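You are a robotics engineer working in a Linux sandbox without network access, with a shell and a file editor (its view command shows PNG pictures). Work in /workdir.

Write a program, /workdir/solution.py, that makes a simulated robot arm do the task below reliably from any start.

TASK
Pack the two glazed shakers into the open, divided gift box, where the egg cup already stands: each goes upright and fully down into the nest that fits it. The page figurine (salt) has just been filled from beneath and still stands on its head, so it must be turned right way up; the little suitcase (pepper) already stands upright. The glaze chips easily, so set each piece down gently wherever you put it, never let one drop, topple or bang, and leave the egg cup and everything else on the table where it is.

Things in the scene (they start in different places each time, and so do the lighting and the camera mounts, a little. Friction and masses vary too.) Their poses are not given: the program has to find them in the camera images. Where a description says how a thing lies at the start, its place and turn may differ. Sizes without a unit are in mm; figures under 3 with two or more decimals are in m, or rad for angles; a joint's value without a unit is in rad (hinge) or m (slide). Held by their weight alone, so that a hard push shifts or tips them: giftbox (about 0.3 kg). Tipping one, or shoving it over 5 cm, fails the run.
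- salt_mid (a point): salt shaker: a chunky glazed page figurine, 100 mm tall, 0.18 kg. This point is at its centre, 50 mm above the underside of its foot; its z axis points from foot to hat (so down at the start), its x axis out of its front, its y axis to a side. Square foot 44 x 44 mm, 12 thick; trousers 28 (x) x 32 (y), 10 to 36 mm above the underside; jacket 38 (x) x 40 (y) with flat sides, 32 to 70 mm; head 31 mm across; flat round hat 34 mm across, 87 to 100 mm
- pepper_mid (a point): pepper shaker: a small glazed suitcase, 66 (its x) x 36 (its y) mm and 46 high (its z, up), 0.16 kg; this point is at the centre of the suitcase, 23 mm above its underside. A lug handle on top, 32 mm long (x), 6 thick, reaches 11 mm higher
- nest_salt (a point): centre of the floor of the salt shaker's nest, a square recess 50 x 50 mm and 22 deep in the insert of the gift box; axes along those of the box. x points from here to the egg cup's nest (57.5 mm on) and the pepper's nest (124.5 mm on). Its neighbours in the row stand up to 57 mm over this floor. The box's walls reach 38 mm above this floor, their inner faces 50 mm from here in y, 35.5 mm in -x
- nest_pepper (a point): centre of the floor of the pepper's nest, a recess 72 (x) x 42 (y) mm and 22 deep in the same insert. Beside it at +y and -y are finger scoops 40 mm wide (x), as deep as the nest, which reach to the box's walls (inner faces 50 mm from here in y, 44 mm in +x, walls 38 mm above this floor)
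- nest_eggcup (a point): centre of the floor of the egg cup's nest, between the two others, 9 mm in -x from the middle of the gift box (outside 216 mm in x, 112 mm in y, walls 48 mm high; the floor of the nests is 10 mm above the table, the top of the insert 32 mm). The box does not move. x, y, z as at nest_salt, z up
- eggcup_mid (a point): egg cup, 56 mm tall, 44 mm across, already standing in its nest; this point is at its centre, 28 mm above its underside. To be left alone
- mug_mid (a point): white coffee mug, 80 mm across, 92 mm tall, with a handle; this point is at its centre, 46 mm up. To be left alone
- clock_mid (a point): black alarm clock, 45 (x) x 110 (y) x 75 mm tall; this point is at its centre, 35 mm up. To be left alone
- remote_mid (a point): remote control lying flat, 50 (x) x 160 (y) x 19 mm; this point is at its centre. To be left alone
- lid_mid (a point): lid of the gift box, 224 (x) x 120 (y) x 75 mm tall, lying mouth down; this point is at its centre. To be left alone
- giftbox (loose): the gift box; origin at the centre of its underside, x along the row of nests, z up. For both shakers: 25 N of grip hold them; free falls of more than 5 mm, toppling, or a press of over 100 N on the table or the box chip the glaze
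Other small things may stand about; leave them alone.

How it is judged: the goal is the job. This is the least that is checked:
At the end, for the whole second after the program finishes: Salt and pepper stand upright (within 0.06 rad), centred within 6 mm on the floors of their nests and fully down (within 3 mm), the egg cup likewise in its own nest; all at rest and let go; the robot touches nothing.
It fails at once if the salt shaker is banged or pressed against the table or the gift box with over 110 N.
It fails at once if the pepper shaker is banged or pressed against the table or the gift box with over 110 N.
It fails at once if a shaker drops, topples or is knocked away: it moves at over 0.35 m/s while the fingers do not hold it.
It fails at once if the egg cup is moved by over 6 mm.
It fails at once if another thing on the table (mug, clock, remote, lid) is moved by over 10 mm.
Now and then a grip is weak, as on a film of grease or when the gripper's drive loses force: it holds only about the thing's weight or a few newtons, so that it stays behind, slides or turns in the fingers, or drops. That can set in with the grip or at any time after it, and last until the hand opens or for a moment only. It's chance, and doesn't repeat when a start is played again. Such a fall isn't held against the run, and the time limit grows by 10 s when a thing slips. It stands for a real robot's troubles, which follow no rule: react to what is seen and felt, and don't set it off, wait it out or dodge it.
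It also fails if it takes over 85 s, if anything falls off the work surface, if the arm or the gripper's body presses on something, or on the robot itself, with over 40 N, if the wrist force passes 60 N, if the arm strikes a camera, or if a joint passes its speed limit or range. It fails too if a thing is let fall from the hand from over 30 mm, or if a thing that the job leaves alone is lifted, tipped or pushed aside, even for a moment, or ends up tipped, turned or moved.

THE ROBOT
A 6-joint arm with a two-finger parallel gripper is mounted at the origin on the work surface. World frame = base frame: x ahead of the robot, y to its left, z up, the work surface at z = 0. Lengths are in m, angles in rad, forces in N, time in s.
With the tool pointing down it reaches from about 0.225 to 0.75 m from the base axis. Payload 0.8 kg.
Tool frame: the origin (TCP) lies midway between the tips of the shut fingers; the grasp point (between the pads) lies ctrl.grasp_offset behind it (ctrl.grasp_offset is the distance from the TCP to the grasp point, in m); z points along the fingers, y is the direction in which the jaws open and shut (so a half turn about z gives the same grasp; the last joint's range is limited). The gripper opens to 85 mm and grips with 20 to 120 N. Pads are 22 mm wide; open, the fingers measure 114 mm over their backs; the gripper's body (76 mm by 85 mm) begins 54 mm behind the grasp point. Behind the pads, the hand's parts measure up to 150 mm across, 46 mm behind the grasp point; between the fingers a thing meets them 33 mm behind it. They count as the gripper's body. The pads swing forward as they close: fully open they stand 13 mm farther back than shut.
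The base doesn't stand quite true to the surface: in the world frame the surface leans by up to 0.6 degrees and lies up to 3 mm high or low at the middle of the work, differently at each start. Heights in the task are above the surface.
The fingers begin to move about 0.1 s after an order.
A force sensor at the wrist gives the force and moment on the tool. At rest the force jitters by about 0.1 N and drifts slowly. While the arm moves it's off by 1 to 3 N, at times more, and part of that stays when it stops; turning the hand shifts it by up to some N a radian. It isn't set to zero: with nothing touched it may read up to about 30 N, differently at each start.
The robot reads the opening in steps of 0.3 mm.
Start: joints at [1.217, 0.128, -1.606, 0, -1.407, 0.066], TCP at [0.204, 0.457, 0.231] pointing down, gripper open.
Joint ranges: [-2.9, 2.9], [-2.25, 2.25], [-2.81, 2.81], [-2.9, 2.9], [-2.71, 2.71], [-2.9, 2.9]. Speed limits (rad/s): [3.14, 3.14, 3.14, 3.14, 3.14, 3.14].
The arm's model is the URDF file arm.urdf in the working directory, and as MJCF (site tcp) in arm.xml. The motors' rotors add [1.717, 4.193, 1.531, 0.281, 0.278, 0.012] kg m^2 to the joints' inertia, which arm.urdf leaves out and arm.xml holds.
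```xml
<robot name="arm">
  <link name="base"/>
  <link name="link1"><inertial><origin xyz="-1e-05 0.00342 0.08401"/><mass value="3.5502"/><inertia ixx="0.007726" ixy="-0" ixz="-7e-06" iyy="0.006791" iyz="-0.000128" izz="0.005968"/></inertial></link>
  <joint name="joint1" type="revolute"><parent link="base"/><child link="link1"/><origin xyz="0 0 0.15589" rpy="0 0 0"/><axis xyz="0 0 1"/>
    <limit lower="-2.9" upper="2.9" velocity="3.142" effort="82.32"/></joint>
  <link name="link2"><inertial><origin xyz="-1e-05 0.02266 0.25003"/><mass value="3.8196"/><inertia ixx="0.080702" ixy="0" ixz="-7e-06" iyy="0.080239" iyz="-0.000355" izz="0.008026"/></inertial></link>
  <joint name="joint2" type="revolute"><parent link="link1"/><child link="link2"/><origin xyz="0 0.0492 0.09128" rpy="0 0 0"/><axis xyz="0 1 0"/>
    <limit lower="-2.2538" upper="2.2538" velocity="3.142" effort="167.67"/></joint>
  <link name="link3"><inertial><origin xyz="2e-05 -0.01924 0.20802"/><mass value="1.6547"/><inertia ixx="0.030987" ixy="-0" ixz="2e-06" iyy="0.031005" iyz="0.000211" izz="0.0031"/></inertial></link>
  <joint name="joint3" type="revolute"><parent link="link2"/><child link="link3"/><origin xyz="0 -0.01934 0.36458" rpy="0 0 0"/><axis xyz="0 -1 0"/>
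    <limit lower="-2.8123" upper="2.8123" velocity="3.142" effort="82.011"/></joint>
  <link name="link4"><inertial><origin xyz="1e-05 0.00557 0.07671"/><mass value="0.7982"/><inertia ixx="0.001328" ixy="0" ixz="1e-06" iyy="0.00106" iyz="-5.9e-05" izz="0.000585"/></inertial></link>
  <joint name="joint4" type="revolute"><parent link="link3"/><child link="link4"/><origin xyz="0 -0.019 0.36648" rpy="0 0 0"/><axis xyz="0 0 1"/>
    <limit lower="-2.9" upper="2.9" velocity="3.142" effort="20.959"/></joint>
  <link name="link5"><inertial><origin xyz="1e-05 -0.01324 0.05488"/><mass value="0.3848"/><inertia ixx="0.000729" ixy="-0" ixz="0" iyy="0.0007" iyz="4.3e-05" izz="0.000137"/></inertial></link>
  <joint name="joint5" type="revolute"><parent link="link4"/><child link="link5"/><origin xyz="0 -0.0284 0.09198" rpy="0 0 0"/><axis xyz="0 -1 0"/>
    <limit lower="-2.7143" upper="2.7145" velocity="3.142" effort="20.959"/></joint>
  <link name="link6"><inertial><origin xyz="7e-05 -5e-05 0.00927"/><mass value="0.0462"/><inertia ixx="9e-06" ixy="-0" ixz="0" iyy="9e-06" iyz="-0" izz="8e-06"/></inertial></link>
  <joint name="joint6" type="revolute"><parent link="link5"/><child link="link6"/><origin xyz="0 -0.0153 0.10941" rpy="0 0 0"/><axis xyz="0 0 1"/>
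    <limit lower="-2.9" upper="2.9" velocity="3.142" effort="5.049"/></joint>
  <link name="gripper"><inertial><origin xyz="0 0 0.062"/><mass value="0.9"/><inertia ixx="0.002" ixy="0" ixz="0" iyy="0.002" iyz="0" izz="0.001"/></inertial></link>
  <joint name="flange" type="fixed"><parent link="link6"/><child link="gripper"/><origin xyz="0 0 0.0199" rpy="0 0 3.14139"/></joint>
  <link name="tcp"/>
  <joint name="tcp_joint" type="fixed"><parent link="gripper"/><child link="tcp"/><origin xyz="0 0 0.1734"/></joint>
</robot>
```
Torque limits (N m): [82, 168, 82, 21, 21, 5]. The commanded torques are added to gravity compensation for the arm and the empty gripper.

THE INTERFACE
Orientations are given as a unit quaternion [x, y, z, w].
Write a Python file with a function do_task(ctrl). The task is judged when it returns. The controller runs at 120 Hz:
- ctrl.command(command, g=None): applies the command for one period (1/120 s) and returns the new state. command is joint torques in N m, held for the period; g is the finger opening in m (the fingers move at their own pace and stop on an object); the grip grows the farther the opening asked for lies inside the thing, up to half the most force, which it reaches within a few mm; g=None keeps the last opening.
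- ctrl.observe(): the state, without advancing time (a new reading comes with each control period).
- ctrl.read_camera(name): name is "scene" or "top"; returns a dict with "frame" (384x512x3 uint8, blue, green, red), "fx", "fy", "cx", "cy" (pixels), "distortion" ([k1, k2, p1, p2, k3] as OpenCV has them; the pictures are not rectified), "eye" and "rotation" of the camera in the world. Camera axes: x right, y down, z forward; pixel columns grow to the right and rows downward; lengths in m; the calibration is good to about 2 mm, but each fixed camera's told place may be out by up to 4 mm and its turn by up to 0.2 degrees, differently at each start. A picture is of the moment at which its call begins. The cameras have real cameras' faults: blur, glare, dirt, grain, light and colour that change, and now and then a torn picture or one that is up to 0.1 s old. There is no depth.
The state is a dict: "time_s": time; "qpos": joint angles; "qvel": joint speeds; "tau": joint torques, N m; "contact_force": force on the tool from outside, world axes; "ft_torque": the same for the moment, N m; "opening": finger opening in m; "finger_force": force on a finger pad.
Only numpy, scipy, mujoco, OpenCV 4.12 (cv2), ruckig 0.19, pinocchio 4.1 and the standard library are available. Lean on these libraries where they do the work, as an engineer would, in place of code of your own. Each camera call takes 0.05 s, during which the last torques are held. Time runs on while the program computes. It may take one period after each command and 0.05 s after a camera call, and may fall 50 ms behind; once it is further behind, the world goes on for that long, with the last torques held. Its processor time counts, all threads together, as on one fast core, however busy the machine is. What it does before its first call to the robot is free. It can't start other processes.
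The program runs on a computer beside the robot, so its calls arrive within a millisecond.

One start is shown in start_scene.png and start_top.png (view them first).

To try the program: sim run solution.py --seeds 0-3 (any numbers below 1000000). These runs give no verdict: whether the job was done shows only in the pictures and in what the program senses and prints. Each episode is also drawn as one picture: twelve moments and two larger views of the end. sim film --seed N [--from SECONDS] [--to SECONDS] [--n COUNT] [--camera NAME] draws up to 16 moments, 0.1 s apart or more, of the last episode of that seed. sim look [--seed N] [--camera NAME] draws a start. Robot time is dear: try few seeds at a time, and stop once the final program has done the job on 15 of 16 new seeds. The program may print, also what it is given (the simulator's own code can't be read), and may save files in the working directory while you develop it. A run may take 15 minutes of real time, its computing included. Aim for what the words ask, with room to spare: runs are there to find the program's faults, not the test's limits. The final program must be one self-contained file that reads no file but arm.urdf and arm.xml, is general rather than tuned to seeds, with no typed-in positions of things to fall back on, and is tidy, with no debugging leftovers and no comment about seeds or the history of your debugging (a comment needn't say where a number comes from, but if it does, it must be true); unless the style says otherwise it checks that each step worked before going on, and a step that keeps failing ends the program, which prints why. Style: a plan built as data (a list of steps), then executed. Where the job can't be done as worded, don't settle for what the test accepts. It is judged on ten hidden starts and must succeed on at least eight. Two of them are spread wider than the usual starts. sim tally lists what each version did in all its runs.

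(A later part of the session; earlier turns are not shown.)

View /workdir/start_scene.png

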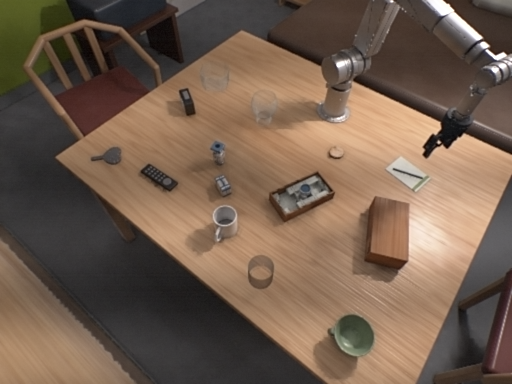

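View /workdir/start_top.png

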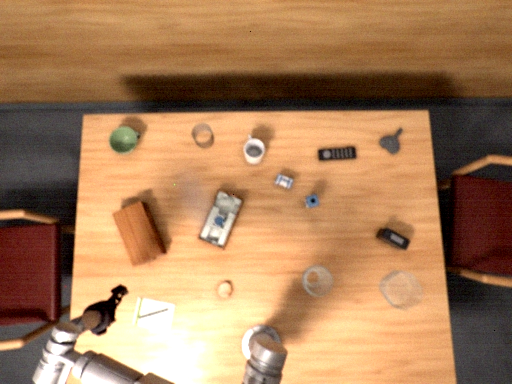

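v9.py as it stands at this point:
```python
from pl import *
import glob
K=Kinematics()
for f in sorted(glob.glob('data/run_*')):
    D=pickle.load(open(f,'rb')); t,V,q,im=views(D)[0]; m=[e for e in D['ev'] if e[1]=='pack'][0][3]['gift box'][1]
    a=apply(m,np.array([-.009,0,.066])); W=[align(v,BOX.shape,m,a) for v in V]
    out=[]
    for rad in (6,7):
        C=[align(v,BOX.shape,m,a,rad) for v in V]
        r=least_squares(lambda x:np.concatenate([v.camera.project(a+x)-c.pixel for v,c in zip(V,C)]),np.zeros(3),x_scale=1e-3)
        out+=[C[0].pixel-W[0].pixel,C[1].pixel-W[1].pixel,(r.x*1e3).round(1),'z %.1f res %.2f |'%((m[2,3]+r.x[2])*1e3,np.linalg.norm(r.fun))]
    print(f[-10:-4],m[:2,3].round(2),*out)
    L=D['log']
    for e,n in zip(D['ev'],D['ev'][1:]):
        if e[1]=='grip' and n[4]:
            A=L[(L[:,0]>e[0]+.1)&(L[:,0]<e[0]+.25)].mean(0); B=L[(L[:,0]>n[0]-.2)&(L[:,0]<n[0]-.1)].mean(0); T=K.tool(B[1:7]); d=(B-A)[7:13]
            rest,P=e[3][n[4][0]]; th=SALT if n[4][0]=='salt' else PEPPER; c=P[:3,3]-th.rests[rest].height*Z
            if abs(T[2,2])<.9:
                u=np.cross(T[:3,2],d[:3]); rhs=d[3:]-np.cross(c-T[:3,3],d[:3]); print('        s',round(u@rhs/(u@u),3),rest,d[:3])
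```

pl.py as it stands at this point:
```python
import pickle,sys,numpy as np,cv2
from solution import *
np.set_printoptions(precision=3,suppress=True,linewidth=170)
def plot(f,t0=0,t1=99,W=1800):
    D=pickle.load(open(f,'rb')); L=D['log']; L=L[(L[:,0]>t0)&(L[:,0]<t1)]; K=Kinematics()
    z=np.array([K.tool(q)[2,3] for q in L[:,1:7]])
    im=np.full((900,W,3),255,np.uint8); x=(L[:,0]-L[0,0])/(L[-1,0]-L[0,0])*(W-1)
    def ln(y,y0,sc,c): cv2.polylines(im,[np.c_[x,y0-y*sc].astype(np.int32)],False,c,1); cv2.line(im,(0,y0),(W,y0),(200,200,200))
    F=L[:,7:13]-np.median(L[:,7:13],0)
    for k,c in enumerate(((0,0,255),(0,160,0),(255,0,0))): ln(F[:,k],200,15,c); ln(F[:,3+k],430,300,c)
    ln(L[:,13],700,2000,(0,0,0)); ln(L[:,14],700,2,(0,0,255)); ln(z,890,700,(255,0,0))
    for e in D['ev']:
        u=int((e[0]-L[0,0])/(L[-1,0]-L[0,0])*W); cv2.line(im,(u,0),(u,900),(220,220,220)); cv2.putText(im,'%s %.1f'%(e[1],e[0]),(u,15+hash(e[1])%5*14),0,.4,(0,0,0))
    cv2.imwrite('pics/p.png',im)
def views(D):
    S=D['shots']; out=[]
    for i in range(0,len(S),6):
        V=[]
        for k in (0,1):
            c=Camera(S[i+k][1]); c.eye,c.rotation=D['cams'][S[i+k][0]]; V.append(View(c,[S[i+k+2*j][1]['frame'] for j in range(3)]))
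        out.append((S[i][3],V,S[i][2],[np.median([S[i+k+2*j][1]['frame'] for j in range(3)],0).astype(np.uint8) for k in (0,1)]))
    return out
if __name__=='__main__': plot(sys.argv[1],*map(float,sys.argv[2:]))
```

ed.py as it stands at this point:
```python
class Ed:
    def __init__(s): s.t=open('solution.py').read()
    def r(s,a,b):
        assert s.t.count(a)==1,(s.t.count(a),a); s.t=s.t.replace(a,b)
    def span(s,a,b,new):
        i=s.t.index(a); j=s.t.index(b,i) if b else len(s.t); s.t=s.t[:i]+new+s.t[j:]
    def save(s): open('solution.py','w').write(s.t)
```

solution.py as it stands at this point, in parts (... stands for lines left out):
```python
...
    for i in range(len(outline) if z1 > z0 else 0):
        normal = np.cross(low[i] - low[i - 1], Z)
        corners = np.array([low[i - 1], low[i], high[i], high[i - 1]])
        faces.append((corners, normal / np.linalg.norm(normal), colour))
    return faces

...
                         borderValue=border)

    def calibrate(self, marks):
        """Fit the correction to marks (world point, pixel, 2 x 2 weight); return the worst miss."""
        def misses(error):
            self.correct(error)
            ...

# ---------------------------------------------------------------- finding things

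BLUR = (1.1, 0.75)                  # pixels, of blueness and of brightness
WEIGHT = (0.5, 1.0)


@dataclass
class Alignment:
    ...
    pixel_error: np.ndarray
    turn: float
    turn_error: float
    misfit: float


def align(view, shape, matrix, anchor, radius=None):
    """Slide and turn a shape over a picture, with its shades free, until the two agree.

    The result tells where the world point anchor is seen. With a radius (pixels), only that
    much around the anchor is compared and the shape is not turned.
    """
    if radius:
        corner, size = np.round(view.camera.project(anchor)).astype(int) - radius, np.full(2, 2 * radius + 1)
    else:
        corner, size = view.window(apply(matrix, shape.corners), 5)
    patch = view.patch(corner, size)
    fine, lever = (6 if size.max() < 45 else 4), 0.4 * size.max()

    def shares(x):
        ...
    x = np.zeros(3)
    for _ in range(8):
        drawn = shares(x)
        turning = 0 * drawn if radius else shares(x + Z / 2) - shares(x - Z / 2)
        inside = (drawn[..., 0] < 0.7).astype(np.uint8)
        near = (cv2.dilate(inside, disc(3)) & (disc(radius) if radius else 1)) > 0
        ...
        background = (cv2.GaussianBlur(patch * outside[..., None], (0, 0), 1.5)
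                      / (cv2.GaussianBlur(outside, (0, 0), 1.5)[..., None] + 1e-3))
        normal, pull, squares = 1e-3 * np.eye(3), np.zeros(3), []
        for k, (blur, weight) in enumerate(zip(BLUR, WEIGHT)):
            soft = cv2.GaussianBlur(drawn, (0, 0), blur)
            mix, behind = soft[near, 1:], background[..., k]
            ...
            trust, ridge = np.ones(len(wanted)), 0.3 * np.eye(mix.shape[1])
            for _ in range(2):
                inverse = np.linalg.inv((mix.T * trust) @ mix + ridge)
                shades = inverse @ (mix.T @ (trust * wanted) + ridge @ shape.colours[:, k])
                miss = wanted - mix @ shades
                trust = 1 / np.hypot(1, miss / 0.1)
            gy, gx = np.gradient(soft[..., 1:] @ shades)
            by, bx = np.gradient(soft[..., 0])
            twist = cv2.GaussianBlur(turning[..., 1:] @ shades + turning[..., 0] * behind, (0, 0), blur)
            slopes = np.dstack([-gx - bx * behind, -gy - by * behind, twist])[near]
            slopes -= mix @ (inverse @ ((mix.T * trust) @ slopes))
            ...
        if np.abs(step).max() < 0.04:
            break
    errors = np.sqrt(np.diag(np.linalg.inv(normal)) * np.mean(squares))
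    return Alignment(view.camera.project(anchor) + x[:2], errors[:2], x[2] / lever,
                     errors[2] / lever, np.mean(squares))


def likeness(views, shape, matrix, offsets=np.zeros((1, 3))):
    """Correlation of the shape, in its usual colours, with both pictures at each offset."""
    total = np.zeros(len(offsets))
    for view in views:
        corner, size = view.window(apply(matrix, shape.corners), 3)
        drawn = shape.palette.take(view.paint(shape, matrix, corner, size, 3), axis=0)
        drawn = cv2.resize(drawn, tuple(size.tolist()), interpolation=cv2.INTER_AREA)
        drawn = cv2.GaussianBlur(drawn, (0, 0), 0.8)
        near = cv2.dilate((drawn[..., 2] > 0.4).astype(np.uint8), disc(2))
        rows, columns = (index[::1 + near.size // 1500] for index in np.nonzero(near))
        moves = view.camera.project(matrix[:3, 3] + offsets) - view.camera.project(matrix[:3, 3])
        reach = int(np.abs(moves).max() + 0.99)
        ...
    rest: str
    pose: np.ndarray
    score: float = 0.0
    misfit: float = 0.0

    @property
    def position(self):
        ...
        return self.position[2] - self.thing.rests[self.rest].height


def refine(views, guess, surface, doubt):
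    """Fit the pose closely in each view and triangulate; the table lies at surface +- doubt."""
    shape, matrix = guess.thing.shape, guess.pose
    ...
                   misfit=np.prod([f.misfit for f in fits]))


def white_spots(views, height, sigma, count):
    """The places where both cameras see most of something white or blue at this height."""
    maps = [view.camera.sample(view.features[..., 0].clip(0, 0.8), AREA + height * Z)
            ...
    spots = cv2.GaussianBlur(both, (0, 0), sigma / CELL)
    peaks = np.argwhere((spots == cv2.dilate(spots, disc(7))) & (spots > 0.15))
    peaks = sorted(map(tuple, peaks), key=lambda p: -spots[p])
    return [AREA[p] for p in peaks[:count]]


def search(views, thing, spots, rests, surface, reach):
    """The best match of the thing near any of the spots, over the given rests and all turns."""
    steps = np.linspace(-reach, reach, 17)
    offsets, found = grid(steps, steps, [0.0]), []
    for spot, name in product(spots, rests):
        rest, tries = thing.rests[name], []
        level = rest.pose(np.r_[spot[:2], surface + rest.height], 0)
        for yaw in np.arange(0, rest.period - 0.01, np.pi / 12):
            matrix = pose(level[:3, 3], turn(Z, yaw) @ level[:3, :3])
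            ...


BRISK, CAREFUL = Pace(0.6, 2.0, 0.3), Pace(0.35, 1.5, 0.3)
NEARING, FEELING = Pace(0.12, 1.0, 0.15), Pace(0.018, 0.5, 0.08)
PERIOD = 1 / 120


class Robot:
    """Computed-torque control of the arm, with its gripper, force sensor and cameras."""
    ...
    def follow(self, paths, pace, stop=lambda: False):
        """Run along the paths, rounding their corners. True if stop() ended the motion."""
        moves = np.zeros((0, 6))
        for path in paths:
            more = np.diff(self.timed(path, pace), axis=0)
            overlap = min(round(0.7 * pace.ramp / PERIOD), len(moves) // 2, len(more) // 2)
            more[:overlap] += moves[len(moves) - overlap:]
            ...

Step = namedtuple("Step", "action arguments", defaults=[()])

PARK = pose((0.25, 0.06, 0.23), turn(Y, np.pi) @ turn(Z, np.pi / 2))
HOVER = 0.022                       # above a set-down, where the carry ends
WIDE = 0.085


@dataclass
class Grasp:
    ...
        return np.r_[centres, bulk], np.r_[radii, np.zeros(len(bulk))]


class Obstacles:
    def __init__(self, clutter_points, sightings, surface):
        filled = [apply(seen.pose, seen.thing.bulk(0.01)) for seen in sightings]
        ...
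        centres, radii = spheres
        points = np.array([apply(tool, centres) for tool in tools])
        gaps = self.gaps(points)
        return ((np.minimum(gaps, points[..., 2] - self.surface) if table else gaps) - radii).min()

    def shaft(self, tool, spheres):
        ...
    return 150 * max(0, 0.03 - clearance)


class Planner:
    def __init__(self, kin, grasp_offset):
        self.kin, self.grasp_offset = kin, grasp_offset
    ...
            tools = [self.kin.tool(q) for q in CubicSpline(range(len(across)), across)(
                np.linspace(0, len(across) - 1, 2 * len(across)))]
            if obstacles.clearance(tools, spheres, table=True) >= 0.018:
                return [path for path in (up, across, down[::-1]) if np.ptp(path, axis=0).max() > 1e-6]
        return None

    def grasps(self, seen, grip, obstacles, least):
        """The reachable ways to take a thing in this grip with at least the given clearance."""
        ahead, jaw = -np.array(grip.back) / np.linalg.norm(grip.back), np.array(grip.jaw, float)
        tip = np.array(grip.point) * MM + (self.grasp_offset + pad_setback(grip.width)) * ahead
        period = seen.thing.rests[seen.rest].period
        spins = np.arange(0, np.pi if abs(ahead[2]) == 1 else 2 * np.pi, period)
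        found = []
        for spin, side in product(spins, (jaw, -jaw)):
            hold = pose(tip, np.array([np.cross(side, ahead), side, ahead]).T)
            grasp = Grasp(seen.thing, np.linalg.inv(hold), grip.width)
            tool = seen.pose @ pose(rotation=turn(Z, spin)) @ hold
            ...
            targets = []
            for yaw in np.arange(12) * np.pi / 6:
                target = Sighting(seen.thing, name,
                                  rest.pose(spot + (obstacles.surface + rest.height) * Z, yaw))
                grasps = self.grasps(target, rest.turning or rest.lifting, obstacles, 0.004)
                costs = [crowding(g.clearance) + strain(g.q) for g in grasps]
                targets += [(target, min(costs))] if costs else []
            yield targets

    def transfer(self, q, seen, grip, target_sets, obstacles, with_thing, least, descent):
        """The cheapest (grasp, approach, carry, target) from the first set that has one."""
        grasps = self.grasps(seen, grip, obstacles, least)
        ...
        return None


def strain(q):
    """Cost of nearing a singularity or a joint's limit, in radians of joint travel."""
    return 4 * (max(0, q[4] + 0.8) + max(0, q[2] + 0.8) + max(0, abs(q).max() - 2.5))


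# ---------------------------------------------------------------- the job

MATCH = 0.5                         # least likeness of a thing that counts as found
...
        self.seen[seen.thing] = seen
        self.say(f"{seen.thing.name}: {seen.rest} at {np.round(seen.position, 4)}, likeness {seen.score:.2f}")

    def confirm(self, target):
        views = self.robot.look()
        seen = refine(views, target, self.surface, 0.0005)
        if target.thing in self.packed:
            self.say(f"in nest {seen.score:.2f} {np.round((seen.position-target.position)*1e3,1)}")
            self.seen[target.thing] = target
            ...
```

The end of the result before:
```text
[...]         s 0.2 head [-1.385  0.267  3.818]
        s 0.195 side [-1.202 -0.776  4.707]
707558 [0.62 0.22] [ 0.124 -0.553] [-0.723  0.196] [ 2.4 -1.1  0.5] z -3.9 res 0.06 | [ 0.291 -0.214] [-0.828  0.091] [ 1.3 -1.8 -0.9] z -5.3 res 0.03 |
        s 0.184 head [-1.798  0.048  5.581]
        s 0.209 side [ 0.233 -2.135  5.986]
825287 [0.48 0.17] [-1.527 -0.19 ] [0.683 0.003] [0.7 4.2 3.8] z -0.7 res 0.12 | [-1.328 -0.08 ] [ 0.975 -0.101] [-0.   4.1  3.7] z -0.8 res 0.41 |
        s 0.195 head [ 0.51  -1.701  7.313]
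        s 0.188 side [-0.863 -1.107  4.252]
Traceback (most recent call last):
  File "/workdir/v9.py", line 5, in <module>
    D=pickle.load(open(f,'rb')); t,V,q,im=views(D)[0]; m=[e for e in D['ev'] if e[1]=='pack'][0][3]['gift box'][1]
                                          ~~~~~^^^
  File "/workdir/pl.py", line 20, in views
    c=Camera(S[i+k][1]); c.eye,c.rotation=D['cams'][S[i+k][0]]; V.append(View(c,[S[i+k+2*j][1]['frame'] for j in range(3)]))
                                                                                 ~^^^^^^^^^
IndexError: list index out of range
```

```bash
cd /workdir; rm data/run_220884011.pkl; python v9.py
```

```text
703077 [0.65 0.09] [-1.312  0.793] [ 0.767 -0.237] [-2.2  3.3  1.5] z -0.1 res 0.35 | [-1.504  0.524] [ 0.853 -0.377] [-1.6  3.9  3.8] z 2.3 res 0.38 |
        s 0.2 head [-1.385  0.267  3.818]
        s 0.195 side [-1.202 -0.776  4.707]
707558 [0.62 0.22] [ 0.124 -0.553] [-0.723  0.196] [ 2.4 -1.1  0.5] z -3.9 res 0.06 | [ 0.291 -0.214] [-0.828  0.091] [ 1.3 -1.8 -0.9] z -5.3 res 0.03 |
        s 0.184 head [-1.798  0.048  5.581]
        s 0.209 side [ 0.233 -2.135  5.986]
825287 [0.48 0.17] [-1.527 -0.19 ] [0.683 0.003] [0.7 4.2 3.8] z -0.7 res 0.12 | [-1.328 -0.08 ] [ 0.975 -0.101] [-0.   4.1  3.7] z -0.8 res 0.41 |
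        s 0.195 head [ 0.51  -1.701  7.313]
        s 0.188 side [-0.863 -1.107  4.252]
949845 [0.5  0.17] [-1.227 -0.051] [0.729 0.241] [0.3 3.9 1.7] z 0.5 res 0.12 | [-1.236 -0.214] [0.863 0.158] [0.6 4.1 2.9] z 1.6 res 0.26 |
955375 [0.56 0.2 ] [-0.397 -0.599] [-0.005  0.14 ] [1.9 1.1 2.1] z -4.0 res 0.16 | [-0.259 -0.553] [0.016 0.195] [1.7 1.  1.3] z -4.8 res 0.26 |
959192 [0.58 0.14] [-1.095 -0.801] [1.227 0.193] [1.4 5.  4.2] z -4.6 res 0.26 | [-1.17  -0.805] [1.361 0.237] [1.3 5.4 4.2] z -4.5 res 0.30 |
993573 [0.48 0.25] [-0.762  0.463] [ 0.623 -0.086] [-1.6  2.1  0.7] z 0.6 res 0.49 | [-0.816  0.365] [ 0.726 -0.145] [-1.3  2.3  1.5] z 1.5 res 0.55 |
        s 0.182 head [-1.175 -1.237  6.279]
        s 0.198 side [-1.26  -1.171  5.463]
025184 [0.48 0.17] [-1.538 -0.195] [0.704 0.014] [0.8 4.3 3.8] z -0.6 res 0.15 | [-1.306 -0.068] [ 0.965 -0.099] [-0.1  4.1  3.6] z -0.8 res 0.43 |
```

```bash
cd /workdir; cat > v10.py <<'E'
from pl import *
import glob,copy,solution as S
def hue_view(v,m,sig,fix=None):
    w=copy.copy(v); c,L=cv2.split(v.features); L=cv2.GaussianBlur(L,(0,0),sig) if sig else L
    P=apply(m,np.array([p for p in grid(np.arange(-.094,.095,.004),np.arange(-.036,.037,.004),[.028]) if abs(p[0]+.009)>.05]))[None]
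    cc,LL=v.camera.sample(c,P)[0],v.camera.sample(L,P)[0]
    k=fix or np.mean(cc)/np.mean(LL+1); k2=np.polyfit(LL,cc,1)[0]
    w.features=cv2.merge([c-k*L,v.features[...,1]]); return w,k,k2
def tri(V,C,a,m):
    r=least_squares(lambda x:np.concatenate([v.camera.project(a+x)-c.pixel for v,c in zip(V,C)]),np.zeros(3),x_scale=1e-3)
    return '%5.1f %5.1f z %5.1f res %.2f |'%(*(r.x[:2]*1e3),(m[2,3]+r.x[2])*1e3,np.linalg.norm(r.fun))
if __name__=='__main__':
  for f in sorted(glob.glob('data/run_*')):
    D=pickle.load(open(f,'rb')); t,V,q,im=views(D)[0]; m=[e for e in D['ev'] if e[1]=='pack'][0][3]['gift box'][1]
    a=apply(m,np.array([-.009,0,.066])); S.WEIGHT=(.5,1)
    out=[tri(V,[align(v,BOX.shape,m,a,6) for v in V],a,m)]
    H=[hue_view(v,m,s) for v,s in zip(V,(0,.8))]
    for w in ((1,.0001),(1,.1)):
        S.WEIGHT=w; C=[align(h[0],BOX.shape,m,a) for h in H]; out.append(tri(V,C,a,m)+str(np.degrees([c.turn for c in C]).round(1)))
    print(f[-10:-4],*out,np.array([h[1:] for h in H]).ravel().round(2))
E
python v10.py
```

```text
703077  -2.2   3.3 z  -0.1 res 0.35 |  -0.1   1.2 z   1.8 res 0.67 |[ 0.5 -0.3]  -0.1   1.0 z   1.2 res 0.67 |[ 0.3 -0.2] [0.68 1.07 0.68 0.86]
707558   2.4  -1.1 z  -3.9 res 0.06 |   0.5  -0.2 z  -0.5 res 0.07 |[0.4 0.2]   0.3  -0.3 z  -1.2 res 0.06 |[0.4 0.3] [0.61 1.   0.63 0.86]
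825287   0.7   4.2 z  -0.7 res 0.12 |   1.0   1.6 z  -1.5 res 0.07 |[-0.  -0.1]   0.9   1.6 z  -1.7 res 0.06 |[-0.1 -0.1] [0.72 0.86 0.65 1.13]
949845   0.3   3.9 z   0.5 res 0.12 |   0.0   1.7 z   2.7 res 0.38 |[0.3 0.5]   0.0   1.3 z   1.5 res 0.21 |[0.2 0.5] [0.75 1.09 0.65 0.9 ]
955375   1.9   1.1 z  -4.0 res 0.16 |   0.1   0.0 z  -3.3 res 0.14 |[ 0. -0.]   0.1   0.0 z  -4.0 res 0.15 |[0. 0.] [0.59 0.73 0.58 0.96]
959192   1.4   5.0 z  -4.6 res 0.26 |  -0.2   1.2 z  -5.3 res 0.01 |[0.4 0.5]  -0.0   1.2 z  -6.3 res 0.04 |[0.4 0.4] [0.78 1.38 0.76 1.26]
993573  -1.6   2.1 z   0.6 res 0.49 |  -0.7   0.4 z   1.7 res 0.39 |[0.4 1.1]  -0.9   0.3 z   0.9 res 0.42 |[0.4 0.9] [0.66 0.99 0.64 0.97]
025184   0.8   4.3 z  -0.6 res 0.15 |   1.0   1.6 z  -1.4 res 0.06 |[0. 0.]   0.9   1.6 z  -1.7 res 0.03 |[ 0. -0.] [0.72 0.86 0.65 1.13]
```

```bash
cd /workdir; cat > v11.py <<'E'
from v10 import *
for f in sorted(glob.glob('data/run_*')):
    D=pickle.load(open(f,'rb')); VS=views(D); t,V,q,im=VS[0]; m=[e for e in D['ev'] if e[1]=='pack'][0][3]['gift box'][1]
    a=apply(m,np.array([-.009,0,.066])); out=[]
    for k in (.8,1.,1.2):
        H=[hue_view(v,m,s,k) for v,s in zip(V,(0,.8))]
        S.WEIGHT=(1,.001); C=[align(h[0],BOX.shape,m,a) for h in H]; out.append(tri(V,C,a,m)+str(np.degrees([c.turn for c in C]).round(1)))
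    print(f[-10:-4],*out); S.WEIGHT=(.5,1)
    for e in D['ev']:
        if e[1]=='confirm' and e[2][0][1]=='upright' and np.linalg.norm(e[2][0][2][:2,3]-m[:2,3])<.08:
            n,r,p=e[2][0]; th=SALT if n=='salt' else PEPPER; W=[v for v in VS if v[0]>=e[0]][0][1]
            off=grid(*[np.arange(-4,4.1,1)*MM]*2,[0,.002,.004]); comp=Shape(BOX.shape.faces+placed(th.shape.faces,pose(th.nest)))
            print('      ',n,[(round(likeness(X_,comp,m,off).max()-likeness(X_,BOX.shape,m,off).max(),3),round(likeness(X_,th.shape,p,off).max(),2)) for X_ in (V,W)])
E
python v11.py | sed 's/np.float64//g'
```

```text
703077  -0.6   1.7 z   2.3 res 0.60 |[ 0.5 -0.3]  -1.5   2.5 z   2.7 res 0.34 |[ 0.6 -0.6]  -2.1   2.8 z   1.3 res 0.02 |[ 0.5 -1. ]
       pepper [((-0.017), (0.25)), ((0.004), (0.39))]
707558   1.1  -0.4 z  -0.6 res 0.22 |[0.4 0.1]   1.3  -0.7 z  -1.7 res 0.38 |[0.4 0.1]   0.9  -1.2 z  -4.4 res 0.49 |[0.2 0. ]
       pepper [((-0.016), (0.09)), ((0.004), (0.33))]
       salt [((-0.021), (0.13)), ((0.059), (0.4))]
825287   1.1   1.8 z  -0.9 res 0.10 |[ 0.  -0.1]   1.0   2.0 z  -0.6 res 0.16 |[0.2 0. ]   0.7   1.6 z  -1.4 res 0.18 |[0.3 0.1]
       pepper [((-0.022), (0.19)), ((0.008), (0.38))]
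       salt [((-0.026), (0.13)), ((0.036), (0.36))]
949845  -0.1   2.0 z   2.9 res 0.36 |[0.3 0.4]   0.4   2.1 z   2.6 res 0.13 |[0.5 0.5]   0.7   2.3 z   1.5 res 0.07 |[0.5 0.1]
955375   0.1  -0.2 z  -3.5 res 0.14 |[-0.1  0.2]   0.1  -0.6 z  -4.7 res 0.17 |[-0.3  0.4]   0.3  -0.9 z  -6.3 res 0.12 |[-0.4  0.4]
959192  -0.2   1.3 z  -5.2 res 0.02 |[0.4 0.4]   0.1   2.0 z  -4.8 res 0.11 |[0.3 0.3]   0.5   2.7 z  -5.2 res 0.22 |[0.3 0.3]
993573  -1.2   0.5 z   2.2 res 0.44 |[0.7 1.4]  -1.8   0.5 z   2.4 res 0.54 |[1.  1.7]  -1.9   0.3 z   0.1 res 0.45 |[0.9 1.8]
       pepper [((-0.031), (0.18)), ((0.012), (0.39))]
025184   1.1   1.8 z  -1.0 res 0.10 |[0.1 0.1]   1.0   2.0 z  -0.6 res 0.16 |[0.2 0.1]   0.6   1.7 z  -1.2 res 0.16 |[0.4 0.1]
```

```bash
cd /workdir; python - <<'E'
from ed import Ed
e=Ed()
# --- vision
e.r('''BLUR = (1.1, 0.75)                  # pixels, of blueness and of brightness
WEIGHT = (0.5, 1.0)
''','''BLUR = (1.1, 0.75)                  # pixels, of blueness and of brightness
WEIGHT = (0.5, 1.0)
SHADOW_SLOPE = 0.85                 # blueness that white loses in shadow, per brightness lost
''')
e.r("def align(view, shape, matrix, anchor, radius=None):","def align(view, shape, matrix, anchor, radius=None, shadowed=False):")
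e.r('''    much around the anchor is compared and the shape is not turned.
''','''    much around the anchor is compared and the shape is not turned. A white shape that is
    shadowed by its own walls is compared by a mix of the features that such shadows leave alone.
''')
e.r('''        corner, size = np.round(view.camera.project(anchor)).astype(int) - radius, np.full(2, 2 * radius + 1)
''','''        corner = np.round(view.camera.project(anchor)).astype(int) - radius
        size = np.full(2, 2 * radius + 1)
''')
e.r('''    patch = view.patch(corner, size)
    fine, lever''','''    patch, colours, weights = view.patch(corner, size), shape.colours.copy(), WEIGHT
    if shadowed:
        patch[..., 0] -= SHADOW_SLOPE * cv2.GaussianBlur(patch[..., 1], (0, 0), 0.6)
        colours[:, 0] -= SHADOW_SLOPE * colours[:, 1]
        weights = (1.0,)
    fine, lever''')
e.r("enumerate(zip(BLUR, WEIGHT))","enumerate(zip(BLUR, weights))")
e.r("ridge @ shape.colours[:, k]","ridge @ colours[:, k]")
e.r("    misfit: float\n","")
e.r("    return Alignment(view.camera.project(anchor) + x[:2], errors[:2], x[2] / lever,\n                     errors[2] / lever, np.mean(squares))","    return Alignment(view.camera.project(anchor) + x[:2], np.hypot(0.15, 2 * errors[:2]),\n                     x[2] / lever, errors[2] / lever)")
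e.r("    misfit: float = 0.0\n","")
e.r('''def likeness(views, shape, matrix, offsets=np.zeros((1, 3))):
    """Correlation of the shape, in its usual colours, with both pictures at each offset."""
''','''def likeness(views, shape, matrix, offsets=np.zeros((1, 3)), part=None):
    """Correlation of the shape, in its usual colours, with both pictures at each offset.

    With part (another shape in the same frame), only what that covers is compared.
    """
''')
e.r("        corner, size = view.window(apply(matrix, shape.corners), 3)\n","        corner, size = view.window(apply(matrix, (part or shape).corners), 3)\n")
e.r("        near = cv2.dilate((drawn[..., 2] > 0.4).astype(np.uint8), disc(2))\n","        covered = view.paint(part, matrix, corner, size, 1) if part else np.uint8(drawn[..., 2] > 0.4)\n        near = cv2.dilate(covered, disc(2))\n")
e.span("def refine(","def white_spots",'''def refine(views, guess, doubt, keep_turn=False):
    """Fit the pose closely in each view and triangulate; the guess's height is good to doubt."""
    shape, matrix = guess.thing.shape, guess.pose
    corners = apply(matrix, shape.corners)
    anchor = np.r_[guess.position[:2], np.percentile(corners[:, 2], [0, 100]) @ (0.25, 0.75)]
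    fits = [align(view, shape, matrix, anchor, shadowed=guess.thing is BOX, turning=not keep_turn)
            for view in views]

    def misses(offset):
        seen = [(view.camera.project(anchor + offset) - fit.pixel) / fit.pixel_error
                for view, fit in zip(views, fits)]
        return np.r_[np.concatenate(seen), offset[2] / doubt]

    offset = least_squares(misses, np.zeros(3), x_scale=MM).x
    yaw = np.average([f.turn for f in fits], weights=[f.turn_error ** -2 for f in fits])
    matrix = pose(guess.position + offset, turn(Z, yaw) @ matrix[:3, :3])
    return replace(guess, pose=matrix, score=likeness(views, shape, matrix)[0])


def in_nest(views, thing, box):
    """How much better the nest's picture is matched with the thing in it than without."""
    part = Shape(placed(thing.shape.faces, pose(thing.nest)))
    offsets = grid(*[np.linspace(-0.003, 0.003, 5)] * 2, [0.0])
    full, empty = (likeness(views, shape, box.pose, offsets, part).max()
                   for shape in (Shape(BOX.shape.faces + part.faces), BOX.shape))
    return full - empty


''')
e.r("radius=None, shadowed=False):","radius=None, turning=True, shadowed=False):")
e.r("is compared and the shape is not turned. A white shape that is\n    shadowed by its own walls is compared by a mix of the features that such shadows leave alone.","is compared. A white shape that is shadowed by its own walls is\n    compared by a mix of the features that such shadows leave alone.")
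e.r("turning = 0 * drawn if radius else shares(x + Z / 2) - shares(x - Z / 2)","turned = shares(x + Z / 2) - shares(x - Z / 2) if turning else 0 * drawn")
e.r("turning[..., 1:] @ shades + turning[..., 0] * behind","turned[..., 1:] @ shades + turned[..., 0] * behind")
e.r("np.r_[spot[:2], surface + rest.height]","np.r_[spot[:2], spot[2] + rest.height]")
e.r("def search(views, thing, spots, rests, surface, reach):","def search(views, thing, spots, rests, reach):")
e.r('"""The best match of the thing near any of the spots, over the given rests and all turns."""','"""Matches of the thing near spots on the table, in the given rests and any turn, best first."""')
e.r("return [AREA[p] for p in peaks[:count]]","return [AREA[p].copy() for p in peaks[:count]]")
# --- robot
e.r("NEARING, FEELING = Pace(0.12, 1.0, 0.15), Pace(0.018, 0.5, 0.08)","REACHING, NEARING, FEELING = Pace(0.15, 1.0, 0.15), Pace(0.06, 0.5, 0.12), Pace(0.016, 0.5, 0.08)")
e.span("PARK = pose(","WIDE =",'''PARK = pose((0.25, 0.06, 0.23), turn(Y, np.pi) @ turn(Z, np.pi / 2))
ABOVE_GRASP = 0.06                  # the last stretch down, which is made under force guard
ABOVE_TABLE = 0.03
ABOVE_NEST = NEST_DEPTH + 0.05
''')
e.span("class Obstacles:","    def gaps",'''class Table:
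    """The table's plane, from its known tolerance and the heights seen or felt so far."""
    MIDDLE = np.array([0.5, 0.0])

    def __init__(self):
        self.rows, self.heights = list(np.diag([1 / 0.003, 1 / 0.006, 1 / 0.006])), [0, 0, 0]
        self.plane = np.zeros(3)

    def add(self, place, height, error):
        self.rows.append(np.r_[1, place[:2] - self.MIDDLE] / error)
        self.heights.append(height / error)
        self.plane = np.linalg.lstsq(np.array(self.rows), self.heights, rcond=None)[0]

    def below(self, place):
        return np.r_[place[:2], self.plane @ np.r_[1, place[:2] - self.MIDDLE]]


class Obstacles:
    def __init__(self, clutter_points, sightings, table):
        filled = [apply(seen.pose, seen.thing.bulk(0.01)) for seen in sightings]
        self.tree = cKDTree(np.vstack([clutter_points, *filled]), balanced_tree=False)
        self.table = table

''')
e.r("points[..., 2] - self.surface)","points[..., 2] - self.table.plane[0])")
e.r("spot + (obstacles.surface + rest.height) * Z","obstacles.table.below(spot) + rest.height * Z")
e.span("    def transfer(",None,'''    def transfer(self, q, seen, grip, target_sets, above, obstacles, with_thing, least):
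        """The cheapest Transfer to a target from the first of the sets that allows one, or None."""
        grasps = self.grasps(seen, grip, obstacles, least)
        for targets in target_sets if grasps else ():
            options = []
            for grasp, (target, cost) in product(grasps, targets):
                tool = grasp.tool_for(target.pose)
                hover = self.kin.solve(shifted(tool, above * Z))
                if hover is None:
                    continue
                # A nest is made to be reached into; on the table the hand must find room.
                clearance = obstacles.shaft(tool, hand_spheres(grasp.opening)) if above < ABOVE_NEST else 1
                if clearance >= least:
                    cost += (crowding(grasp.clearance) + crowding(clearance) + strain(grasp.q)
                             + strain(hover) + abs(hover - grasp.q).max() + abs(grasp.q - q).max() / 2)
                    options.append((cost, grasp, hover, target))
            for _, grasp, hover, target in sorted(options, key=lambda option: option[0])[:6]:
                shafts = [self.kin.line(grasp.q, ABOVE_GRASP * Z),
                          self.kin.line(hover, -(above + OVERSHOOT) * Z), self.kin.line(hover, 0.1 * Z)]
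                if any(shaft is None for shaft in shafts):
                    continue
                carry = self.route(grasp.q, hover, obstacles, grasp.spheres(), grasp.in_tool[:3, 3], 0.03)
                approach = carry and self.route(q, shafts[0][-1], with_thing, hand_spheres(grasp.opening))
                if approach:
                    return Transfer(grasp, approach, carry, target)
        return None

    def refuge(self, q, transfer, obstacles):
        """Paths to the nearest point of a carry from which the thing can be lowered onto the table."""
        grasp, across = transfer.grasp, transfer.carry[1]
        centre = grasp.in_tool[:3, 3]
        now = self.kin.tool(q) @ grasp.in_tool
        ups = [rest.up for rest in grasp.thing.rests.values()]
        options = []
        for i, there in enumerate(across):
            thing_pose = self.kin.tool(there) @ grasp.in_tool
            level = max(thing_pose[2, :3] @ up for up in ups) > 0.9995
            if i == 0 or (level and obstacles.gaps(obstacles.table.below(thing_pose[:3, 3])) > 0.065):
                offset = thing_pose[:3, 3] - now[:3, 3]
                distance = np.linalg.norm(offset[:2]) + 0.1 * np.linalg.norm(thing_pose[:3, :3] - now[:3, :3])
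                options.append((distance, there, offset[2]))
        distance, there, rise = min(options, key=lambda option: option[0])
        if distance < 0.01:
            return []
        up = self.kin.line(q, max(rise, 0) * Z)
        over = None if up is None else self.kin.sweep(up[-1], there, centre)
        return [] if over is None else [up, over]


# ---------------------------------------------------------------- the job

MATCH = 0.55                        # least likeness of a thing that counts as found
PACKED = 0.0                        # least in_nest() of a thing that counts as seen in its nest
TOUCH = 3.5                         # N
FIRM = 42                           # N on a pad; a sound grip gives about 60
MOST_FAILURES = 5
MOST_MOVES = 14
# Where over the work area the hand is shown to the cameras, and to which side it leans.
STATIONS = (((0.54, 0.14), 1), ((0.50, 0.04), -1), ((0.48, -0.22), -1))


class Packer:
    """Holds what is known of the scene; its methods are the actions that steps name."""

    def __init__(self, ctrl):
        self.robot = Robot(ctrl)
        self.kin = self.robot.kin
        self.planner = Planner(self.kin, ctrl.grasp_offset)
        self.table = Table()
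        self.seen, self.packed = {}, set()
        self.start_q = self.start_views = self.views = self.clutter = self.decoys = None
        self.held = self.held_width = None
        self.weakened = False

    def execute(self, plan):
        for step in plan:
            getattr(self, step.action)(*step.arguments)

    def say(self, text):
        print(f"{self.robot.ctrl.observe()['time_s']:5.1f} s  {text}")

    def obstacles(self, without=None):
        return Obstacles(self.clutter, [s for t, s in self.seen.items() if t is not without], self.table)

    # ---- seeing

    def survey(self):
        self.start_q = self.robot.q
        self.start_views = self.robot.look()
        self.clutter = clutter(self.start_views, [], self.kin.spheres(self.start_q))

    def calibration_pose(self, centre, side, obstacles):
        """Joint angles that show the hand's flat side to both cameras against bare table."""
        centre = np.r_[centre, 0.16]
        places = centre + grid(*[np.linspace(-0.08, 0.08, 9)] * 2, [0, 0.04, 0.08])
        sights = [unit(view.camera.eye - centre) for view in self.start_views]
        across = unit(np.cross(*sights))
        ahead = unit(-side * np.sign(across[1]) * across - 0.4 * Z)
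        jaw = unit(np.cross(ahead, sum(sights)))
        busy = sum(view.camera.sample(cv2.blur(abs(view.features).sum(2), (31, 31)),
                                      (places - 0.035 * ahead)[None])[0] for view in self.start_views)
        for i in np.argsort(busy + 0.4 * np.linalg.norm(places - centre, axis=1)):
            tools = [tool_pose(places[i], ahead, y) for y in (jaw, -jaw)]
            if obstacles.clearance(tools[:1], hand_spheres(WIDE)) > 0.02:
                reachable = [q for q in map(self.kin.solve, tools) if q is not None]
                if reachable:
                    return min(reachable, key=lambda q: abs(q - self.robot.q).max())
        return None

    def calibrate(self):
        """Correct each camera's place and turn by where it sees the shut hand."""
        obstacles, marks = self.obstacles(), []
        for centre, side in STATIONS:
            q = self.calibration_pose(centre, side, obstacles)
            paths = q is not None and self.planner.route(self.robot.q, q, obstacles, hand_spheres(WIDE))
            if not paths:
                continue
            self.travel(paths, 0.0)
            views = self.robot.look()
            tool = self.kin.tool(self.robot.ctrl.observe()["qpos"])
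            anchor = apply(tool, -0.035 * Z)
            marks.append([(anchor, align(view, HAND, tool, anchor, 14, turning=False)) for view in views])
        if not marks:
            raise StepFailed("there is no room to show the hand to the cameras")
        for (name, camera), seen in zip(self.robot.cameras.items(), zip(*marks)):
            miss = camera.calibrate(seen)
            self.say(f"{name} camera calibrated to {miss:.2f} px")
            if miss > 1.5:
                raise StepFailed(f"the {name} camera does not see the hand where it is")

    def find_all(self):
        """Find the box and the shakers in the first pictures, or failing that in new ones."""
        views, q = self.start_views, self.start_q
        for looks_left in (2, 1, 0):
            try:
                self.locate(views)
                break
            except StepFailed as failure:
                if not looks_left:
                    raise
                self.say(f"{failure}; looking again")
                self.park()
                views, q = self.robot.look(), self.robot.q
        for seen in self.seen.values():
            self.table.add(seen.position, seen.surface, 0.002)
        self.decoys = [spot for spot in self.spots(views)
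                       if all(level_distance(spot, s.position) > 0.05 for s in self.seen.values())]
        self.clutter = clutter(views, self.seen.values(), self.kin.spheres(q))

    def locate(self, views):
        self.seen = {}
        guesses = search(views, BOX, white_spots(views, 0.035, 0.035, 3), BOX.rests, 0.032)
        self.accept(BOX, best(refine(views, guess, 0.005) for guess in guesses[:2]))
        self.accept(SALT, self.find(views, SALT, ["head"], 0.005))
        self.accept(PEPPER, self.find(views, PEPPER, ["upright"], 0.005))

    def spots(self, views):
        """White places on the table outside the box."""
        to_box = np.linalg.inv(self.seen[BOX].pose)
        return [self.table.below(spot) for spot in white_spots(views, 0.03, 0.012, 24)
                if (abs(apply(to_box, spot))[:2] > (0.115, 0.063)).any()]

    def find(self, views, thing, rests, doubt):
        taken = (self.decoys or []) + [s.position for t, s in self.seen.items() if t is not thing]
        spots = [s for s in self.spots(views) if all(level_distance(s, t) > 0.02 for t in taken)]
        return best(refine(views, guess, doubt) for guess in search(views, thing, spots, rests, 0.024)[:4])

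    def accept(self, thing, seen):
        if seen is None or seen.score < MATCH:
            raise StepFailed(f"the {thing.name} is not to be seen")
        self.seen[thing] = seen
        self.say(f"{thing.name}: {seen.rest}, at {np.round(seen.position / MM, 1)} mm, likeness {seen.score:.2f}")

    def confirm(self, target):
        """Check that a shaker stands where it was set down; if not, find where it is."""
        thing = target.thing
        self.views = self.robot.look()
        if not self.weakened:
            # The jaws fix the turn more exactly than the cameras can see it.
            seen = refine(self.views, target, 0.001, keep_turn=True)
            if seen.score >= MATCH and level_distance(seen.position, target.position) < 0.008:
                return self.accept(thing, seen)
        return self.refind(thing, self.views)

    def refind(self, thing, views=None):
        for _ in range(3):
            self.views, views = views or self.robot.look(), None
            seen = self.find(self.views, thing, thing.rests, 0.001)
            if seen is not None and seen.score >= MATCH:
                return self.accept(thing, seen)
            if in_nest(self.views, thing, self.seen[BOX]) > PACKED:
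                return self.count_packed(thing)
        raise StepFailed(f"the {thing.name} is neither in its nest nor resting on the table")

    def confirm_packed(self, thing):
        self.views = self.robot.look()
        margin = in_nest(self.views, thing, self.seen[BOX])
        self.say(f"nest margin {margin:.2f}")
        if margin > PACKED:
            return self.count_packed(thing)
        return self.refind(thing, self.views)

    def count_packed(self, thing):
        self.seen[thing] = Sighting(thing, "upright", self.seen[BOX].pose @ pose(thing.nest))
        self.packed.add(thing)
        self.say(f"{thing.name}: seen in its nest")

    def inspect(self):
        for thing in (SALT, PEPPER):
            if in_nest(self.views, thing, self.seen[BOX]) <= PACKED:
                raise StepFailed(f"the {thing.name} is no longer seen in its nest")
        self.say("both shakers are packed")

    # ---- moving

    def travel(self, paths, opening):
        self.robot.opening = opening
        self.robot.follow(paths, BRISK)

    def park(self):
        """Take the hand up and out of the cameras' way."""
        robot = self.robot
        robot.relax()
        goals = [self.kin.solve(PARK @ pose(rotation=turn(Z, a))) for a in np.arange(4) * np.pi / 2]
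        goal = min((q for q in goals if q is not None), key=lambda q: abs(q[5] - robot.q[5]))
        lift = max(0.0, 0.125 - robot.tool()[2, 3])
        paths = self.planner.route(robot.q, goal, self.obstacles(), hand_spheres(robot.opening), lift=lift)
        if not paths:
            raise StepFailed("there is no clear way to the parking pose")
        robot.follow(paths, BRISK)

    def straight(self, offset):
        path = self.kin.line(self.robot.q, offset)
        if path is None:
            raise StepFailed("a straight move is out of reach")
        return path

    def lower(self, distance, pace, threshold):
        """Go straight down until something pushes back. Returns its force and moment, or None."""
        robot = self.robot
        robot.wait(0.06)
        free = robot.force(6)

        def stop():
            return self.lost() or robot.force(3)[2] - free[2] > threshold

        stopped = distance > 0 and robot.follow([self.straight(-distance * Z)], pace, stop)
        if self.lost():
            raise StepFailed(f"the {self.held.thing.name} slipped out of the fingers")
        if not stopped:
            return None
        robot.trim[:] = 0
        robot.wait(0.08)
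        push = robot.force(8) - free
        robot.q = np.array(robot.state["qpos"])
        return push

    def reach(self):
        if self.lower(ABOVE_GRASP, REACHING, 7.0) is not None:
            raise StepFailed("the open fingers met something")

    def grip(self, grasp):
        robot = self.robot
        robot.move_fingers(grasp.width + 0.010, 0.15)
        robot.move_fingers(grasp.width - 0.008, 0.05)
        robot.wait(0.2)
        width = robot.state["opening"]
        self.say(f"grip {width*1e3:.1f} {robot.state['finger_force']:.1f}")
        if not grasp.width - 0.0035 < width < grasp.width + 0.0015:
            raise StepFailed(f"the fingers closed to {width / MM:.0f} mm on the {grasp.thing.name}")
        if robot.state["finger_force"] < FIRM:
            raise StepFailed(f"the grip on the {grasp.thing.name} is weak")
        self.held, self.held_width, self.weakened = grasp, width, False
        robot.payload = grasp.thing.mass

    def lost(self):
        """Whether the held thing is gone. Also notes any sign that it may have shifted."""
        if self.held is None:
            return False
        change = self.robot.state["opening"] - self.held_width
        self.weakened |= self.robot.state["finger_force"] < FIRM or abs(change) > 0.0015
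        return change < -0.005

    def held_pose(self):
        return self.robot.tool() @ self.held.in_tool

    def carry(self, paths):
        if self.robot.follow(paths, CAREFUL, lambda: self.lost() or self.weakened):
            raise StepFailed(f"the grip on the {self.held.thing.name} gave way")

    def feel_down(self, height, rim=0.0):
        """Lower the held thing towards a height, slowly from just above where it may first touch."""
        push = self.lower(self.held_pose()[2, 3] - height - rim - 0.008, NEARING, TOUCH + 1)
        if push is None:
            push = self.lower(self.held_pose()[2, 3] - height + OVERSHOOT, FEELING, TOUCH)
        self.say(f"touch {np.round(push,2) if push is not None else None} at {(self.held_pose()[2,3]-height)*1e3:.1f} weak {self.weakened}")
        return push

    def set_down(self, target):
        push = self.feel_down(target.position[2])
        miss = self.held_pose()[2, 3] - target.position[2]
        if push is not None and not self.weakened and abs(miss) < 0.006:
            self.table.add(target.position, target.surface + miss, 0.0015)
        else:
            self.weakened = True
        rest = target.thing.rests[target.rest]
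        self.seen[target.thing] = replace(
            target, pose=at_height(target.pose, self.table.below(target.position)[2] + rest.height))

    def insert(self, target):
        """Lower the thing to its nest's floor, edging away from the rim wherever that is felt."""
        robot = self.robot
        for _ in range(5):
            push = self.feel_down(target.position[2], NEST_DEPTH)
            height = self.held_pose()[2, 3] - target.position[2]
            if push is None and not self.weakened:
                raise StepFailed("no floor was felt in the nest")
            if height < NEST_DEPTH / 2:
                self.seen[target.thing] = target
                return
            if self.weakened or height > 1.5 * NEST_DEPTH:
                break
            side = self.touched_side(push)
            self.say(f"the {target.thing.name} met the rim; shifting it {side}")
            robot.follow([self.straight(0.005 * Z)], NEARING)
            robot.wait(0.06)
            free = robot.force(6)
            if robot.follow([self.straight(-0.0028 * side)], FEELING,
                            lambda: (robot.force(3) - free)[:3] @ side > 1.5):
                break
        raise StepFailed(f"the {target.thing.name} does not go down into its nest")

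    def touched_side(self, push):
        """The level direction from the held thing's axis to where a push acts on its underside."""
        underside = apply(self.held_pose(), -self.held.thing.rests["upright"].height * Z)
        arm = underside - apply(self.robot.tool(), -SENSOR_SETBACK * Z)
        moment = push[3:] - np.cross(arm, push[:3])
        self.say(f"lever {np.cross(Z, moment)/push[2]*1e3}")
        return unit(np.cross(Z, moment))

    def put_back(self, transfer):
        """Set the held thing down on the nearest free table, if it is still in the fingers."""
        thing = transfer.grasp.thing
        if self.held is None or self.lost():
            return
        paths = self.planner.refuge(self.robot.q, transfer, self.obstacles(thing))
        if paths and self.robot.follow(paths, CAREFUL, self.lost):
            return
        here = self.held_pose()
        name = max(thing.rests, key=lambda name: here[2, :3] @ thing.rests[name].up)
        height = self.table.below(here[:3, 3])[2] + thing.rests[name].height
        self.seen[thing] = Sighting(thing, name, at_height(here, height))
        try:
            self.feel_down(height)
        except StepFailed as failure:
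            self.say(str(failure))

    def release(self, opening):
        robot = self.robot
        robot.payload, self.held = 0.0, None
        robot.move_fingers(min(robot.state["opening"] + 0.003, opening), 0.05)
        robot.move_fingers(opening, 0.15)
        robot.wait(0.15)
        if robot.state["opening"] < opening - 0.004:
            raise StepFailed("the fingers do not open")

    # ---- deciding

    def plan_transfer(self, thing, least, aside):
        """The Transfer that brings a shaker a stage nearer to its nest (or only aside), or None."""
        seen, obstacles = self.seen[thing], self.obstacles(thing)
        rest = thing.rests[seen.rest]
        then, grip = (seen.rest, rest.lifting) if aside else (rest.then, rest.turning or rest.lifting)
        if then:
            targets, above = self.planner.table_targets(seen, then, obstacles), ABOVE_TABLE
        else:
            box = self.seen[BOX]
            nest = at_height(box.pose, self.table.below(box.position)[2]) @ pose(thing.nest)
            targets = [[(Sighting(thing, "nest", nest @ pose(rotation=turn(Z, a))), 0) for a in (0, np.pi)]]
            above = ABOVE_NEST
        return self.planner.transfer(self.robot.q, seen, grip, targets, above,
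                                     obstacles, self.obstacles(), least)

    def next_transfer(self):
        """Roomy moves come before tight ones, and useful ones before those that only make room."""
        for least, aside, thing in product((0.004, -0.01), (False, True), (PEPPER, SALT)):
            transfer = thing not in self.packed and self.plan_transfer(thing, least, aside)
            if transfer:
                return transfer
        raise StepFailed("no shaker can be reached without touching something else")

    def pack(self):
        failures = 0
        for _ in range(MOST_MOVES):
            transfer = self.next_transfer()
            self.say(f"moving the {transfer.grasp.thing.name}: {transfer.target.rest}"
                     f" at {np.round(transfer.target.position / MM, 1)} mm")
            try:
                self.execute(handling_steps(transfer))
            except StepFailed as failure:
                self.say(str(failure))
                failures += 1
                self.execute(recovery_steps(transfer))
                if failures > MOST_FAILURES:
                    raise
            else:
                self.execute(checking_steps(transfer))
            if len(self.packed) == 2:
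                return
        raise StepFailed(f"the shakers are not packed after {MOST_MOVES} moves")


def handling_steps(transfer):
    grasp, target = transfer.grasp, transfer.target
    return [Step("travel", (transfer.approach, grasp.opening)),
            Step("reach"),
            Step("grip", (grasp,)),
            Step("carry", (transfer.carry,)),
            Step("insert" if target.rest == "nest" else "set_down", (target,))]


def checking_steps(transfer):
    grasp, nested = transfer.grasp, transfer.target.rest == "nest"
    return [Step("release", (grasp.width + 0.014 if nested else grasp.opening,)),
            Step("park"),
            Step("confirm_packed" if nested else "confirm", (grasp.thing,))]


def recovery_steps(transfer):
    return [Step("put_back", (transfer,)),
            Step("release", (transfer.grasp.opening,)),
            Step("park"),
            Step("refind", (transfer.grasp.thing,))]


JOB = [Step("survey"), Step("calibrate"), Step("find_all"), Step("pack"), Step("inspect")]


def do_task(ctrl):
    packer = Packer(ctrl)
    try:
        packer.execute(JOB)
    except StepFailed as failure:
        packer.say(f"giving up: {failure}")
    packer.robot.relax()
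''')
e.r('''    def confirm(self, target):
        """Check that a shaker stands where it was set down; if not, find where it is."""
        thing = target.thing
''','''    def confirm(self, thing):
        """Check that a shaker stands where it was set down; if not, find where it is."""
        target = self.seen[thing]
''')
e.r("WIDE = 0.085\n",'''OVERSHOOT = 0.007                   # how far past the expected height a touch is sought
WIDE = 0.085

Transfer = namedtuple("Transfer", "grasp approach carry target")
''')
e.r('''class Planner:''','''def strain(q):
    """Cost of nearing a singularity or a joint's limit, in radians of joint travel."""
    return 4 * (max(0, q[4] + 0.8) + max(0, q[2] + 0.8) + max(0, abs(q).max() - 2.5))


class Planner:''')
e.r("return [path for path in (up, across, down[::-1]) if np.ptp(path, axis=0).max() > 1e-6]","return [up, across, down[::-1]]")
e.r("        for path in paths:\n","        for path in (path for path in paths if np.ptp(path, axis=0).max() > 1e-4):\n")
e.r("def grid(",'''def unit(vector):
    return np.asarray(vector) / np.linalg.norm(vector)


def level_distance(a, b):
    return np.linalg.norm(a[:2] - b[:2])


def tool_pose(tip, ahead, jaw):
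    return pose(tip, np.array([np.cross(jaw, ahead), jaw, ahead]).T)


def grid(''')
e.r("hold = pose(tip, np.array([np.cross(side, ahead), side, ahead]).T)","hold = tool_pose(tip, ahead, side)")
e.r("-np.array(grip.back) / np.linalg.norm(grip.back)","-unit(grip.back)")
e.r("normal / np.linalg.norm(normal)","unit(normal)")
e.r("def white_spots(",'''def best(sightings):
    return max(sightings, key=lambda seen: seen.score, default=None)


def white_spots(''')
e.r("PERIOD = 1 / 120\n","PERIOD = 1 / 120\nSENSOR_SETBACK = 0.193              # from the TCP to the point that moments are given about\n")
e.span('        """Fit the correction to marks',"\n\nCELL =",'''        """Fit the correction to marks (world point, Alignment); return the median miss in pixels."""
        def misses(error):
            self.correct(error)
            return np.concatenate([(self.project(p) - m.pixel) / m.pixel_error for p, m in marks] + [error])

        self.correct(least_squares(misses, np.zeros(6), loss="soft_l1", f_scale=2).x)
        return np.median([np.linalg.norm(self.project(p) - m.pixel) for p, m in marks])
''')
e.save()
E
cat > v12.py <<'E'
from pl import *
import glob
for f in sorted(glob.glob('data/run_*')):
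    D=pickle.load(open(f,'rb')); VS=views(D); m=[e for e in D['ev'] if e[1]=='pack'][0][3]['gift box'][1]
    b=refine(VS[0][1],Sighting(BOX,'upright',m),.005)
    print(f[-10:-4],np.array([[in_nest(v[1],th,b) for v in VS[:1]+VS[4:]] for th in (PEPPER,SALT)]).round(2).tolist())
E
python v12.py
```

```text
703077 [[-0.1, 0.02, 0.02, 0.02], [-0.2, -0.21, -0.21, -0.2]]
707558 [[-0.08, 0.07, 0.07, 0.07, 0.07], [-0.13, -0.14, -0.13, -0.14, 0.22]]
825287 [[-0.15, 0.0, 0.01, -0.0, 0.0], [-0.23, -0.24, -0.24, -0.24, 0.19]]
949845 [[-0.13], [-0.21]]
955375 [[-0.2], [-0.24]]
959192 [[-0.14], [-0.25]]
993573 [[-0.14, 0.07, 0.07, 0.07], [-0.32, -0.32, -0.32, -0.32]]
025184 [[-0.15], [-0.23]]
```

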